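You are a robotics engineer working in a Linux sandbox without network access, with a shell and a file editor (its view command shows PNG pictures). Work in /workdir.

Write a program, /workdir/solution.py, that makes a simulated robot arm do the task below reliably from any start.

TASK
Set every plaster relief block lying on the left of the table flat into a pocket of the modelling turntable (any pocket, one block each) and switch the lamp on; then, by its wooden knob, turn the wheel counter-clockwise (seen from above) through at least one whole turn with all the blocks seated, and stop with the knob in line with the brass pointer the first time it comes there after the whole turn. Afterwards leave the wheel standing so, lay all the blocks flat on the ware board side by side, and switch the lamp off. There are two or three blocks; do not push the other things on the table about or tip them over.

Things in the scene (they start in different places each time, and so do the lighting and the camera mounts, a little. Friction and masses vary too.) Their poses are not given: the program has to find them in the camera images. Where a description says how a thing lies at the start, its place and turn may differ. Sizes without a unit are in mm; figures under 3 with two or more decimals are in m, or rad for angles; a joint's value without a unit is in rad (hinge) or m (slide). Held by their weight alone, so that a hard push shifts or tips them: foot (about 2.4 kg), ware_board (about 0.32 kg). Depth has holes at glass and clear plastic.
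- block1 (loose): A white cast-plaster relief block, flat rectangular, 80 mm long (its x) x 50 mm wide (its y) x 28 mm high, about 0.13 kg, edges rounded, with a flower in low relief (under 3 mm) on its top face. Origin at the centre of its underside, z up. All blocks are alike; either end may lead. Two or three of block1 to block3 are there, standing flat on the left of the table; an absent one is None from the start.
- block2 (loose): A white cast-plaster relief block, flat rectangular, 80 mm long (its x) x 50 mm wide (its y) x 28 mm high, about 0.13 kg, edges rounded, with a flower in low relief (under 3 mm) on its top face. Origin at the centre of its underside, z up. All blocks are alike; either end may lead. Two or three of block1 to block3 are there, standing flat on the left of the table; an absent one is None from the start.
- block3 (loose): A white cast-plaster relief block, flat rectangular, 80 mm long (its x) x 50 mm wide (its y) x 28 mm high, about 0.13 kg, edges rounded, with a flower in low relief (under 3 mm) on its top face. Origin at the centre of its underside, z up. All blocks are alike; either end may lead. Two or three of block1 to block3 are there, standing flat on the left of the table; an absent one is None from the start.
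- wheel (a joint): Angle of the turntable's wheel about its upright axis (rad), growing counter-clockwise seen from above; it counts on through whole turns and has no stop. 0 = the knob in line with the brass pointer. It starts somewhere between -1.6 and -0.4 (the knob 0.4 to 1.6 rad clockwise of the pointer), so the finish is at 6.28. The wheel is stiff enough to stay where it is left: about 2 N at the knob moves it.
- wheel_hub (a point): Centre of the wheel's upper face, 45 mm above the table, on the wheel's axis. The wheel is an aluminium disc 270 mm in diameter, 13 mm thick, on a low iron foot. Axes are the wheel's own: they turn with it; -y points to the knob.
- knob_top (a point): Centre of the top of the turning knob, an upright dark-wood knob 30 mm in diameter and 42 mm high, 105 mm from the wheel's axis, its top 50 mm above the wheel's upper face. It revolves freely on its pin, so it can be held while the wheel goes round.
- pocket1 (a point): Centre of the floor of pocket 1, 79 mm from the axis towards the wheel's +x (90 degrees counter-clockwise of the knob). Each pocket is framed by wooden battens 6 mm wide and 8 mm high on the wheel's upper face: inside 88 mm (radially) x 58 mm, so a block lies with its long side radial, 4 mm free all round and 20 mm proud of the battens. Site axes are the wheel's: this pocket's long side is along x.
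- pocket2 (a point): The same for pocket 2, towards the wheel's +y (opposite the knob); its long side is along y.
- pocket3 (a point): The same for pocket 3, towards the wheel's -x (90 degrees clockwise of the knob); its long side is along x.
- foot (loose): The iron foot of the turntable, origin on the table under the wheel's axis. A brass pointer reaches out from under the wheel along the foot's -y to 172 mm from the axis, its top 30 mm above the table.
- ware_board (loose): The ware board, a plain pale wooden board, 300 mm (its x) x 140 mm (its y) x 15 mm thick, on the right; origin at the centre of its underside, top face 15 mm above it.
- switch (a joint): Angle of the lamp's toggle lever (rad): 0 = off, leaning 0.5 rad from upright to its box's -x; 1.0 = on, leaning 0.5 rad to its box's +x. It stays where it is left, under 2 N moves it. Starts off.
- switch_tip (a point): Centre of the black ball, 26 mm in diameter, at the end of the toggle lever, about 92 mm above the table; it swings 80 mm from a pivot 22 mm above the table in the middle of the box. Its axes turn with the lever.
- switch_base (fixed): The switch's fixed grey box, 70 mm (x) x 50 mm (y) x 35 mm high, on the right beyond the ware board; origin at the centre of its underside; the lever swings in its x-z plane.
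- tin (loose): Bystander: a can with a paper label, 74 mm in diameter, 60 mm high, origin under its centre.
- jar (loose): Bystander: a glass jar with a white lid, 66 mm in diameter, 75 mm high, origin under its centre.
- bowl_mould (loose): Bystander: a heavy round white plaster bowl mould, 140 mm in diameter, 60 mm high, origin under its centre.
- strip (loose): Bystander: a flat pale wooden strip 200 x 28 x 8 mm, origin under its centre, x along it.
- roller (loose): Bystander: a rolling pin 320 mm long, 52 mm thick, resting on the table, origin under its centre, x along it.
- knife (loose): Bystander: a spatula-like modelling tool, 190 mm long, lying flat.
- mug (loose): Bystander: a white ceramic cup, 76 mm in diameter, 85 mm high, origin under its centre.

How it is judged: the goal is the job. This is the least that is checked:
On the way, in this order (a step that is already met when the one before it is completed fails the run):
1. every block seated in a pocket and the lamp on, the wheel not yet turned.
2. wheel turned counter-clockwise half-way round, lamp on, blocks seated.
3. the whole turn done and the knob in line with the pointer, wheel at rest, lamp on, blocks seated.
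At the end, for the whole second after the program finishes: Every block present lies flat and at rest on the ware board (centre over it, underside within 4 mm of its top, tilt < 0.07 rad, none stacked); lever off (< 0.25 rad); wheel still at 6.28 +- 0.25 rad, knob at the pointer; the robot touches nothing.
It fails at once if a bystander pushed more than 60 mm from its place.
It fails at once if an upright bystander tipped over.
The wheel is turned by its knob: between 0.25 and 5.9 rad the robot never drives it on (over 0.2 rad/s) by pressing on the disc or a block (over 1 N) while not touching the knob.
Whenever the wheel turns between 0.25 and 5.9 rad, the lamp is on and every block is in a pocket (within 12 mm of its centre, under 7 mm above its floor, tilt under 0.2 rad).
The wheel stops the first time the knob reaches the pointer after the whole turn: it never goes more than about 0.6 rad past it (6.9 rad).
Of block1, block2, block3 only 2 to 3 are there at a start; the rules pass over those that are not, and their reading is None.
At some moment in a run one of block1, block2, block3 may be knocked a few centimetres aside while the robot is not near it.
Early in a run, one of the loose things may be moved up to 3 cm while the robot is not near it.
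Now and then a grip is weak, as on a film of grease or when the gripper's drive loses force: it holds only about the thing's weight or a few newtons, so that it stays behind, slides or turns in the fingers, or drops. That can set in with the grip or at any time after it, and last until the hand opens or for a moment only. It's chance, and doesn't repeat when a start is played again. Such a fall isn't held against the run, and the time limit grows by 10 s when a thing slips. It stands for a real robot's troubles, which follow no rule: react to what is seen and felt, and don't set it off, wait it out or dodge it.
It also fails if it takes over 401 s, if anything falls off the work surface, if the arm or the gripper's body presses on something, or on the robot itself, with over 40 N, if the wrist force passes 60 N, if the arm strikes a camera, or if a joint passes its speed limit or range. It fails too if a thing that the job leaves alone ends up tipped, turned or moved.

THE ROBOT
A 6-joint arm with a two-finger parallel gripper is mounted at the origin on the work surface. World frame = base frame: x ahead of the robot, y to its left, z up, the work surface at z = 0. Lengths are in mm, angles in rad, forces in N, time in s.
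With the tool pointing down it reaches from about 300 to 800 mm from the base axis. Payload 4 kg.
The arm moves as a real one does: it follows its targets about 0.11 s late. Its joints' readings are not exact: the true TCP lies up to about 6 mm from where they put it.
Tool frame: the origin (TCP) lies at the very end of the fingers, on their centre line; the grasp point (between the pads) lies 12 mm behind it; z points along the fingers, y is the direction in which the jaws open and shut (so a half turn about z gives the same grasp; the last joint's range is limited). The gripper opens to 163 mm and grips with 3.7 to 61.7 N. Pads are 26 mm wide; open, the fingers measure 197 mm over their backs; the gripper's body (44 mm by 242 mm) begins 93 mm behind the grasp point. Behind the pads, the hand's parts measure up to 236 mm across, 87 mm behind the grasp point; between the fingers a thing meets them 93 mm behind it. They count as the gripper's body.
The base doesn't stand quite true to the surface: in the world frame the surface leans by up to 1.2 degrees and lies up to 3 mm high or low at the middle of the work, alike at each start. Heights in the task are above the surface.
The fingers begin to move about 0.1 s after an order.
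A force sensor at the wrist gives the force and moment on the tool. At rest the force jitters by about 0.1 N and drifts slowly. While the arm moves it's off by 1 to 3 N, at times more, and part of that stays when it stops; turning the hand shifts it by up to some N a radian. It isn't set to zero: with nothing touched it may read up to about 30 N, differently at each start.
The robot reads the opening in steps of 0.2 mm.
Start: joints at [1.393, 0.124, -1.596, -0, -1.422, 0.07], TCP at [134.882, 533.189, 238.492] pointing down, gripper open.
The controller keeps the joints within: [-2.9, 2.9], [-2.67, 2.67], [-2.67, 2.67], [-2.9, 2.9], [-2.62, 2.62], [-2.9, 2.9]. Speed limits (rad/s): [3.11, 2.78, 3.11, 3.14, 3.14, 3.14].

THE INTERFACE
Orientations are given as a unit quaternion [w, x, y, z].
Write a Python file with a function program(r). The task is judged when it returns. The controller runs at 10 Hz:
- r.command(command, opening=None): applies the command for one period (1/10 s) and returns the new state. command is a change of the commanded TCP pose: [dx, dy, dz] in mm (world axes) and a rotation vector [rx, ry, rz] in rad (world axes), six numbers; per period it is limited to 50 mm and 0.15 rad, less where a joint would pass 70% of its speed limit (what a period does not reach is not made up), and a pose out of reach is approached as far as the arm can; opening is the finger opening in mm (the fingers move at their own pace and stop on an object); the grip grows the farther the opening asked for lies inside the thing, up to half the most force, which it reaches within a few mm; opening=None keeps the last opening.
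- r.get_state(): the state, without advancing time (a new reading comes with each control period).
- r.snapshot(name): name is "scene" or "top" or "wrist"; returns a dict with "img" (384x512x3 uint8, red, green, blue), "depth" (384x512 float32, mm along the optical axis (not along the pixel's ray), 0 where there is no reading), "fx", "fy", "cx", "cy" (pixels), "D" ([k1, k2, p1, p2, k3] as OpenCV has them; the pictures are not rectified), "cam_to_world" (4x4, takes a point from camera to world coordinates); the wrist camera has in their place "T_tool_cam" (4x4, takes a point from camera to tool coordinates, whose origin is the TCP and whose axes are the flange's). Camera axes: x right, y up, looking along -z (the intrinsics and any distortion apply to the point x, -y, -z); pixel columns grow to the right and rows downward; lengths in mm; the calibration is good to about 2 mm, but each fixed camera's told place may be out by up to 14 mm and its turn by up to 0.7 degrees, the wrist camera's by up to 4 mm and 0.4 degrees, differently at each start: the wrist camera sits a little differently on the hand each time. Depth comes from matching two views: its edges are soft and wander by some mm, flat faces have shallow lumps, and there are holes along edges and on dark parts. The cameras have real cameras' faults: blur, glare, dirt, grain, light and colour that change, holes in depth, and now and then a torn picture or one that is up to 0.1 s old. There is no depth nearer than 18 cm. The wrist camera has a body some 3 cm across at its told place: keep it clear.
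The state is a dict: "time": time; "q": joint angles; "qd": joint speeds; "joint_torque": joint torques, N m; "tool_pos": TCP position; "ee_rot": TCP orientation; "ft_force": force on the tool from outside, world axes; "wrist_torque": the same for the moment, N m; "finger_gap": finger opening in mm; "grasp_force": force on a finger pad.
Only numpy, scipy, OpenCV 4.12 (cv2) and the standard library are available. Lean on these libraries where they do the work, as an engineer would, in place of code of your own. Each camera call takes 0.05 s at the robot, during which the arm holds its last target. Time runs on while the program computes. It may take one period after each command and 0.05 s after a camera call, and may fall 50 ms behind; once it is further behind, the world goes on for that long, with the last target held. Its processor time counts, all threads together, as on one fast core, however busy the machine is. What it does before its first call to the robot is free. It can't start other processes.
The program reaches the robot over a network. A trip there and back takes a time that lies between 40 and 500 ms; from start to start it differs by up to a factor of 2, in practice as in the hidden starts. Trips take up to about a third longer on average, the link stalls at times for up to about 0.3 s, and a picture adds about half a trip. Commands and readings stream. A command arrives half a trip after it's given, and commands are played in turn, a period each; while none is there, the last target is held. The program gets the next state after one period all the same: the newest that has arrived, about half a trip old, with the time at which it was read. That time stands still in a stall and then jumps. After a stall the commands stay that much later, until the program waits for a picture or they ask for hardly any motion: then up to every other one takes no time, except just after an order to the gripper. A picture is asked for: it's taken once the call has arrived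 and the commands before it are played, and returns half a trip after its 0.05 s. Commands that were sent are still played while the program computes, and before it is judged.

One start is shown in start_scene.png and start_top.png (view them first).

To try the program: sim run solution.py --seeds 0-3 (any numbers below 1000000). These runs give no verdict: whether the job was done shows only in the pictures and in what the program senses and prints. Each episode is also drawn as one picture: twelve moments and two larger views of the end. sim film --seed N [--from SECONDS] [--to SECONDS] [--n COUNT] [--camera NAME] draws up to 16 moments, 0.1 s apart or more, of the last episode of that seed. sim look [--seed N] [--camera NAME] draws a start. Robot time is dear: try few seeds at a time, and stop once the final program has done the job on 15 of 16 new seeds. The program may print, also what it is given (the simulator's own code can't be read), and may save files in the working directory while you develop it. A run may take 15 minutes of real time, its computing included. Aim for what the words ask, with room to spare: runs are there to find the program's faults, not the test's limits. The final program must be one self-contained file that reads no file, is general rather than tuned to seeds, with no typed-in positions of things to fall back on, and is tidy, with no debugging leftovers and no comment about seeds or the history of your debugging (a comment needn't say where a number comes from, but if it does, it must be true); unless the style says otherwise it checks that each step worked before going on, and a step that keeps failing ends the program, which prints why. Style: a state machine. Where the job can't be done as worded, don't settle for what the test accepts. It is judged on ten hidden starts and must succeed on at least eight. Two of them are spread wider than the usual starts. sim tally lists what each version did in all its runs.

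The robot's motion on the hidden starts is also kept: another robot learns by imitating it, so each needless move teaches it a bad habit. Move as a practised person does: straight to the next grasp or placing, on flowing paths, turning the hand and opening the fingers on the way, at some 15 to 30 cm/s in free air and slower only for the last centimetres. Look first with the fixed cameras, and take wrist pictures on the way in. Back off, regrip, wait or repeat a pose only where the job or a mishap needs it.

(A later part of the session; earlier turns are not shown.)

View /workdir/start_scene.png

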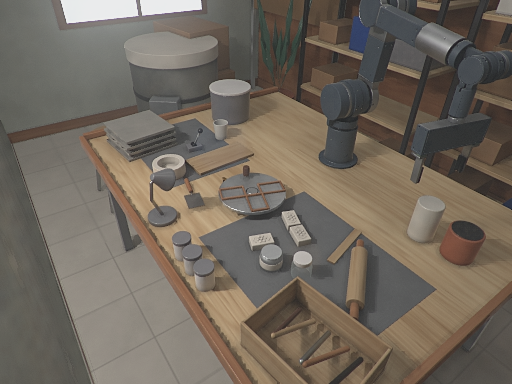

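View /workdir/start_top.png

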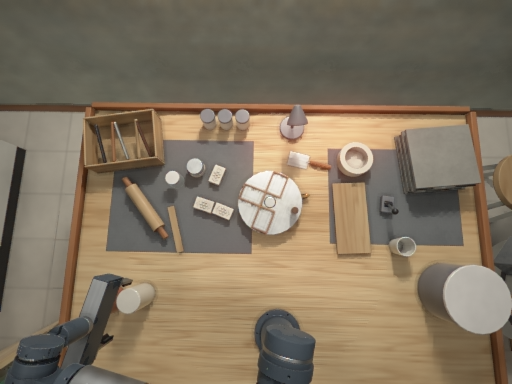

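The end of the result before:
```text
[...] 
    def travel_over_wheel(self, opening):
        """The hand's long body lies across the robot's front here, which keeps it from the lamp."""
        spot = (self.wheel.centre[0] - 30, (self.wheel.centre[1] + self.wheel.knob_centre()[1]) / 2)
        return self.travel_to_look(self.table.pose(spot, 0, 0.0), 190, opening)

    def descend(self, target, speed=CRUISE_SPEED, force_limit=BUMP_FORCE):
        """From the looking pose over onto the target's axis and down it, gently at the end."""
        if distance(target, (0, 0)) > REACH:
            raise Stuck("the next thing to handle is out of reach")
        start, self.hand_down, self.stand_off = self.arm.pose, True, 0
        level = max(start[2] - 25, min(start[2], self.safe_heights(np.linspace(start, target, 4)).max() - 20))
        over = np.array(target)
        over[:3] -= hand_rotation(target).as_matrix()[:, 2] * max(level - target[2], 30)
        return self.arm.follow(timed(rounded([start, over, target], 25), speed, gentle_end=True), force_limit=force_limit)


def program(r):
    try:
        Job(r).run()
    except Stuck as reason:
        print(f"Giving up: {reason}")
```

```bash
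cd /workdir && awk 'length>120{print FILENAME": "FNR": "length}' solution.py; cat dev/ed.py; python3 - <<'E'
import ast,re
src=open('solution.py').read()
t=ast.parse(src)
names=set()
for n in ast.walk(t):
    if isinstance(n,(ast.FunctionDef,ast.ClassDef)): names.add(n.name)
    if isinstance(n,ast.Name) and isinstance(n.ctx,ast.Store): names.add(n.id)
    if isinstance(n,ast.Attribute) and isinstance(n.ctx,ast.Store): names.add(n.attr)
    if isinstance(n,ast.arg): names.add(n.arg)
for n in sorted(names):
    if len(re.findall(r'\b'+n+r'\b',src))<2: print(n)
# unused locals
for f in ast.walk(t):
    if isinstance(f,ast.FunctionDef):
        st={n.id for n in ast.walk(f) if isinstance(n,ast.Name) and isinstance(n.ctx,ast.Store)}|{a.arg for a in f.args.args}
        ld={n.id for n in ast.walk(f) if isinstance(n,ast.Name) and isinstance(n.ctx,ast.Load)}
        if st-ld-{'_'}: print(f.name,st-ld)
E
sim tally | tail -30
```

```text
solution.py: 1001: 125
solution.py: 1043: 123
solution.py: 1190: 122
solution.py: 1268: 121
solution.py: 1290: 125
solution.py: 1318: 121
solution.py: 1366: 122
class Ed:
    def __enter__(s): s.s=open('/workdir/solution.py').read();return s.rep
    def rep(s,a,b):
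        assert s.s.count(a)==1,(s.s.count(a),a)
        s.s=s.s.replace(a,b)
    def __exit__(s,t,*a):
        if t is None: open('/workdir/solution.py','w').write(s.s)
choose
confirm
inspect
program
put_back
search_from_top
seat
set_aside
survey
versions 1-1: 2 runs
version 2, dev/grab.py: 6 runs, on seeds 6-11; peak wrist force 0 N, highest fall 0 mm, largest shift of a thing to be left alone 0 mm
version 3, dev/explore.py: 1 runs, on seeds 0; peak wrist force 9 N, highest fall 0 mm, largest shift of a thing to be left alone 0 mm
version 4, dev/wrap.py: 3 runs, on seeds 0; peak wrist force 29 N, highest fall 0 mm, largest shift of a thing to be left alone 0 mm
version 5, dev/wrap.py: 3 runs, on seeds 1-3; peak wrist force 60 N, highest fall 0 mm, largest shift of a thing to be left alone 63 mm
version 6, dev/exp.py: 1 runs, on seeds 2; peak wrist force 33 N, highest fall 0 mm, largest shift of a thing to be left alone 0 mm
version 7, dev/exp.py: 1 runs, on seeds 2; peak wrist force 3 N, highest fall 0 mm, largest shift of a thing to be left alone 0 mm
version 8, dev/wrap.py: 2 runs, on seeds 1-2; peak wrist force 28 N, highest fall 0 mm, largest shift of a thing to be left alone 7 mm
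version 9, dev/exp.py: 1 runs, on seeds 1; peak wrist force 16 N, highest fall 0 mm, largest shift of a thing to be left alone 0 mm
version 10, dev/wrap.py: 4 runs, on seeds 1-4; peak wrist force 26 N, highest fall 0 mm, largest shift of a thing to be left alone 0 mm
version 11, dev/drop.py: 7 runs, on seeds 5-11; peak wrist force 30 N, highest fall 74 mm, largest shift of a thing to be left alone 10 mm
version 12, dev/exp.py: 1 runs, on seeds 6; peak wrist force 20 N, highest fall 0 mm, largest shift of a thing to be left alone 0 mm
version 13, dev/exp.py: 2 runs, on seeds 12-13; peak wrist force 26 N, highest fall 0 mm, largest shift of a thing to be left alone 0 mm
The program as it stands hasn't run.
```

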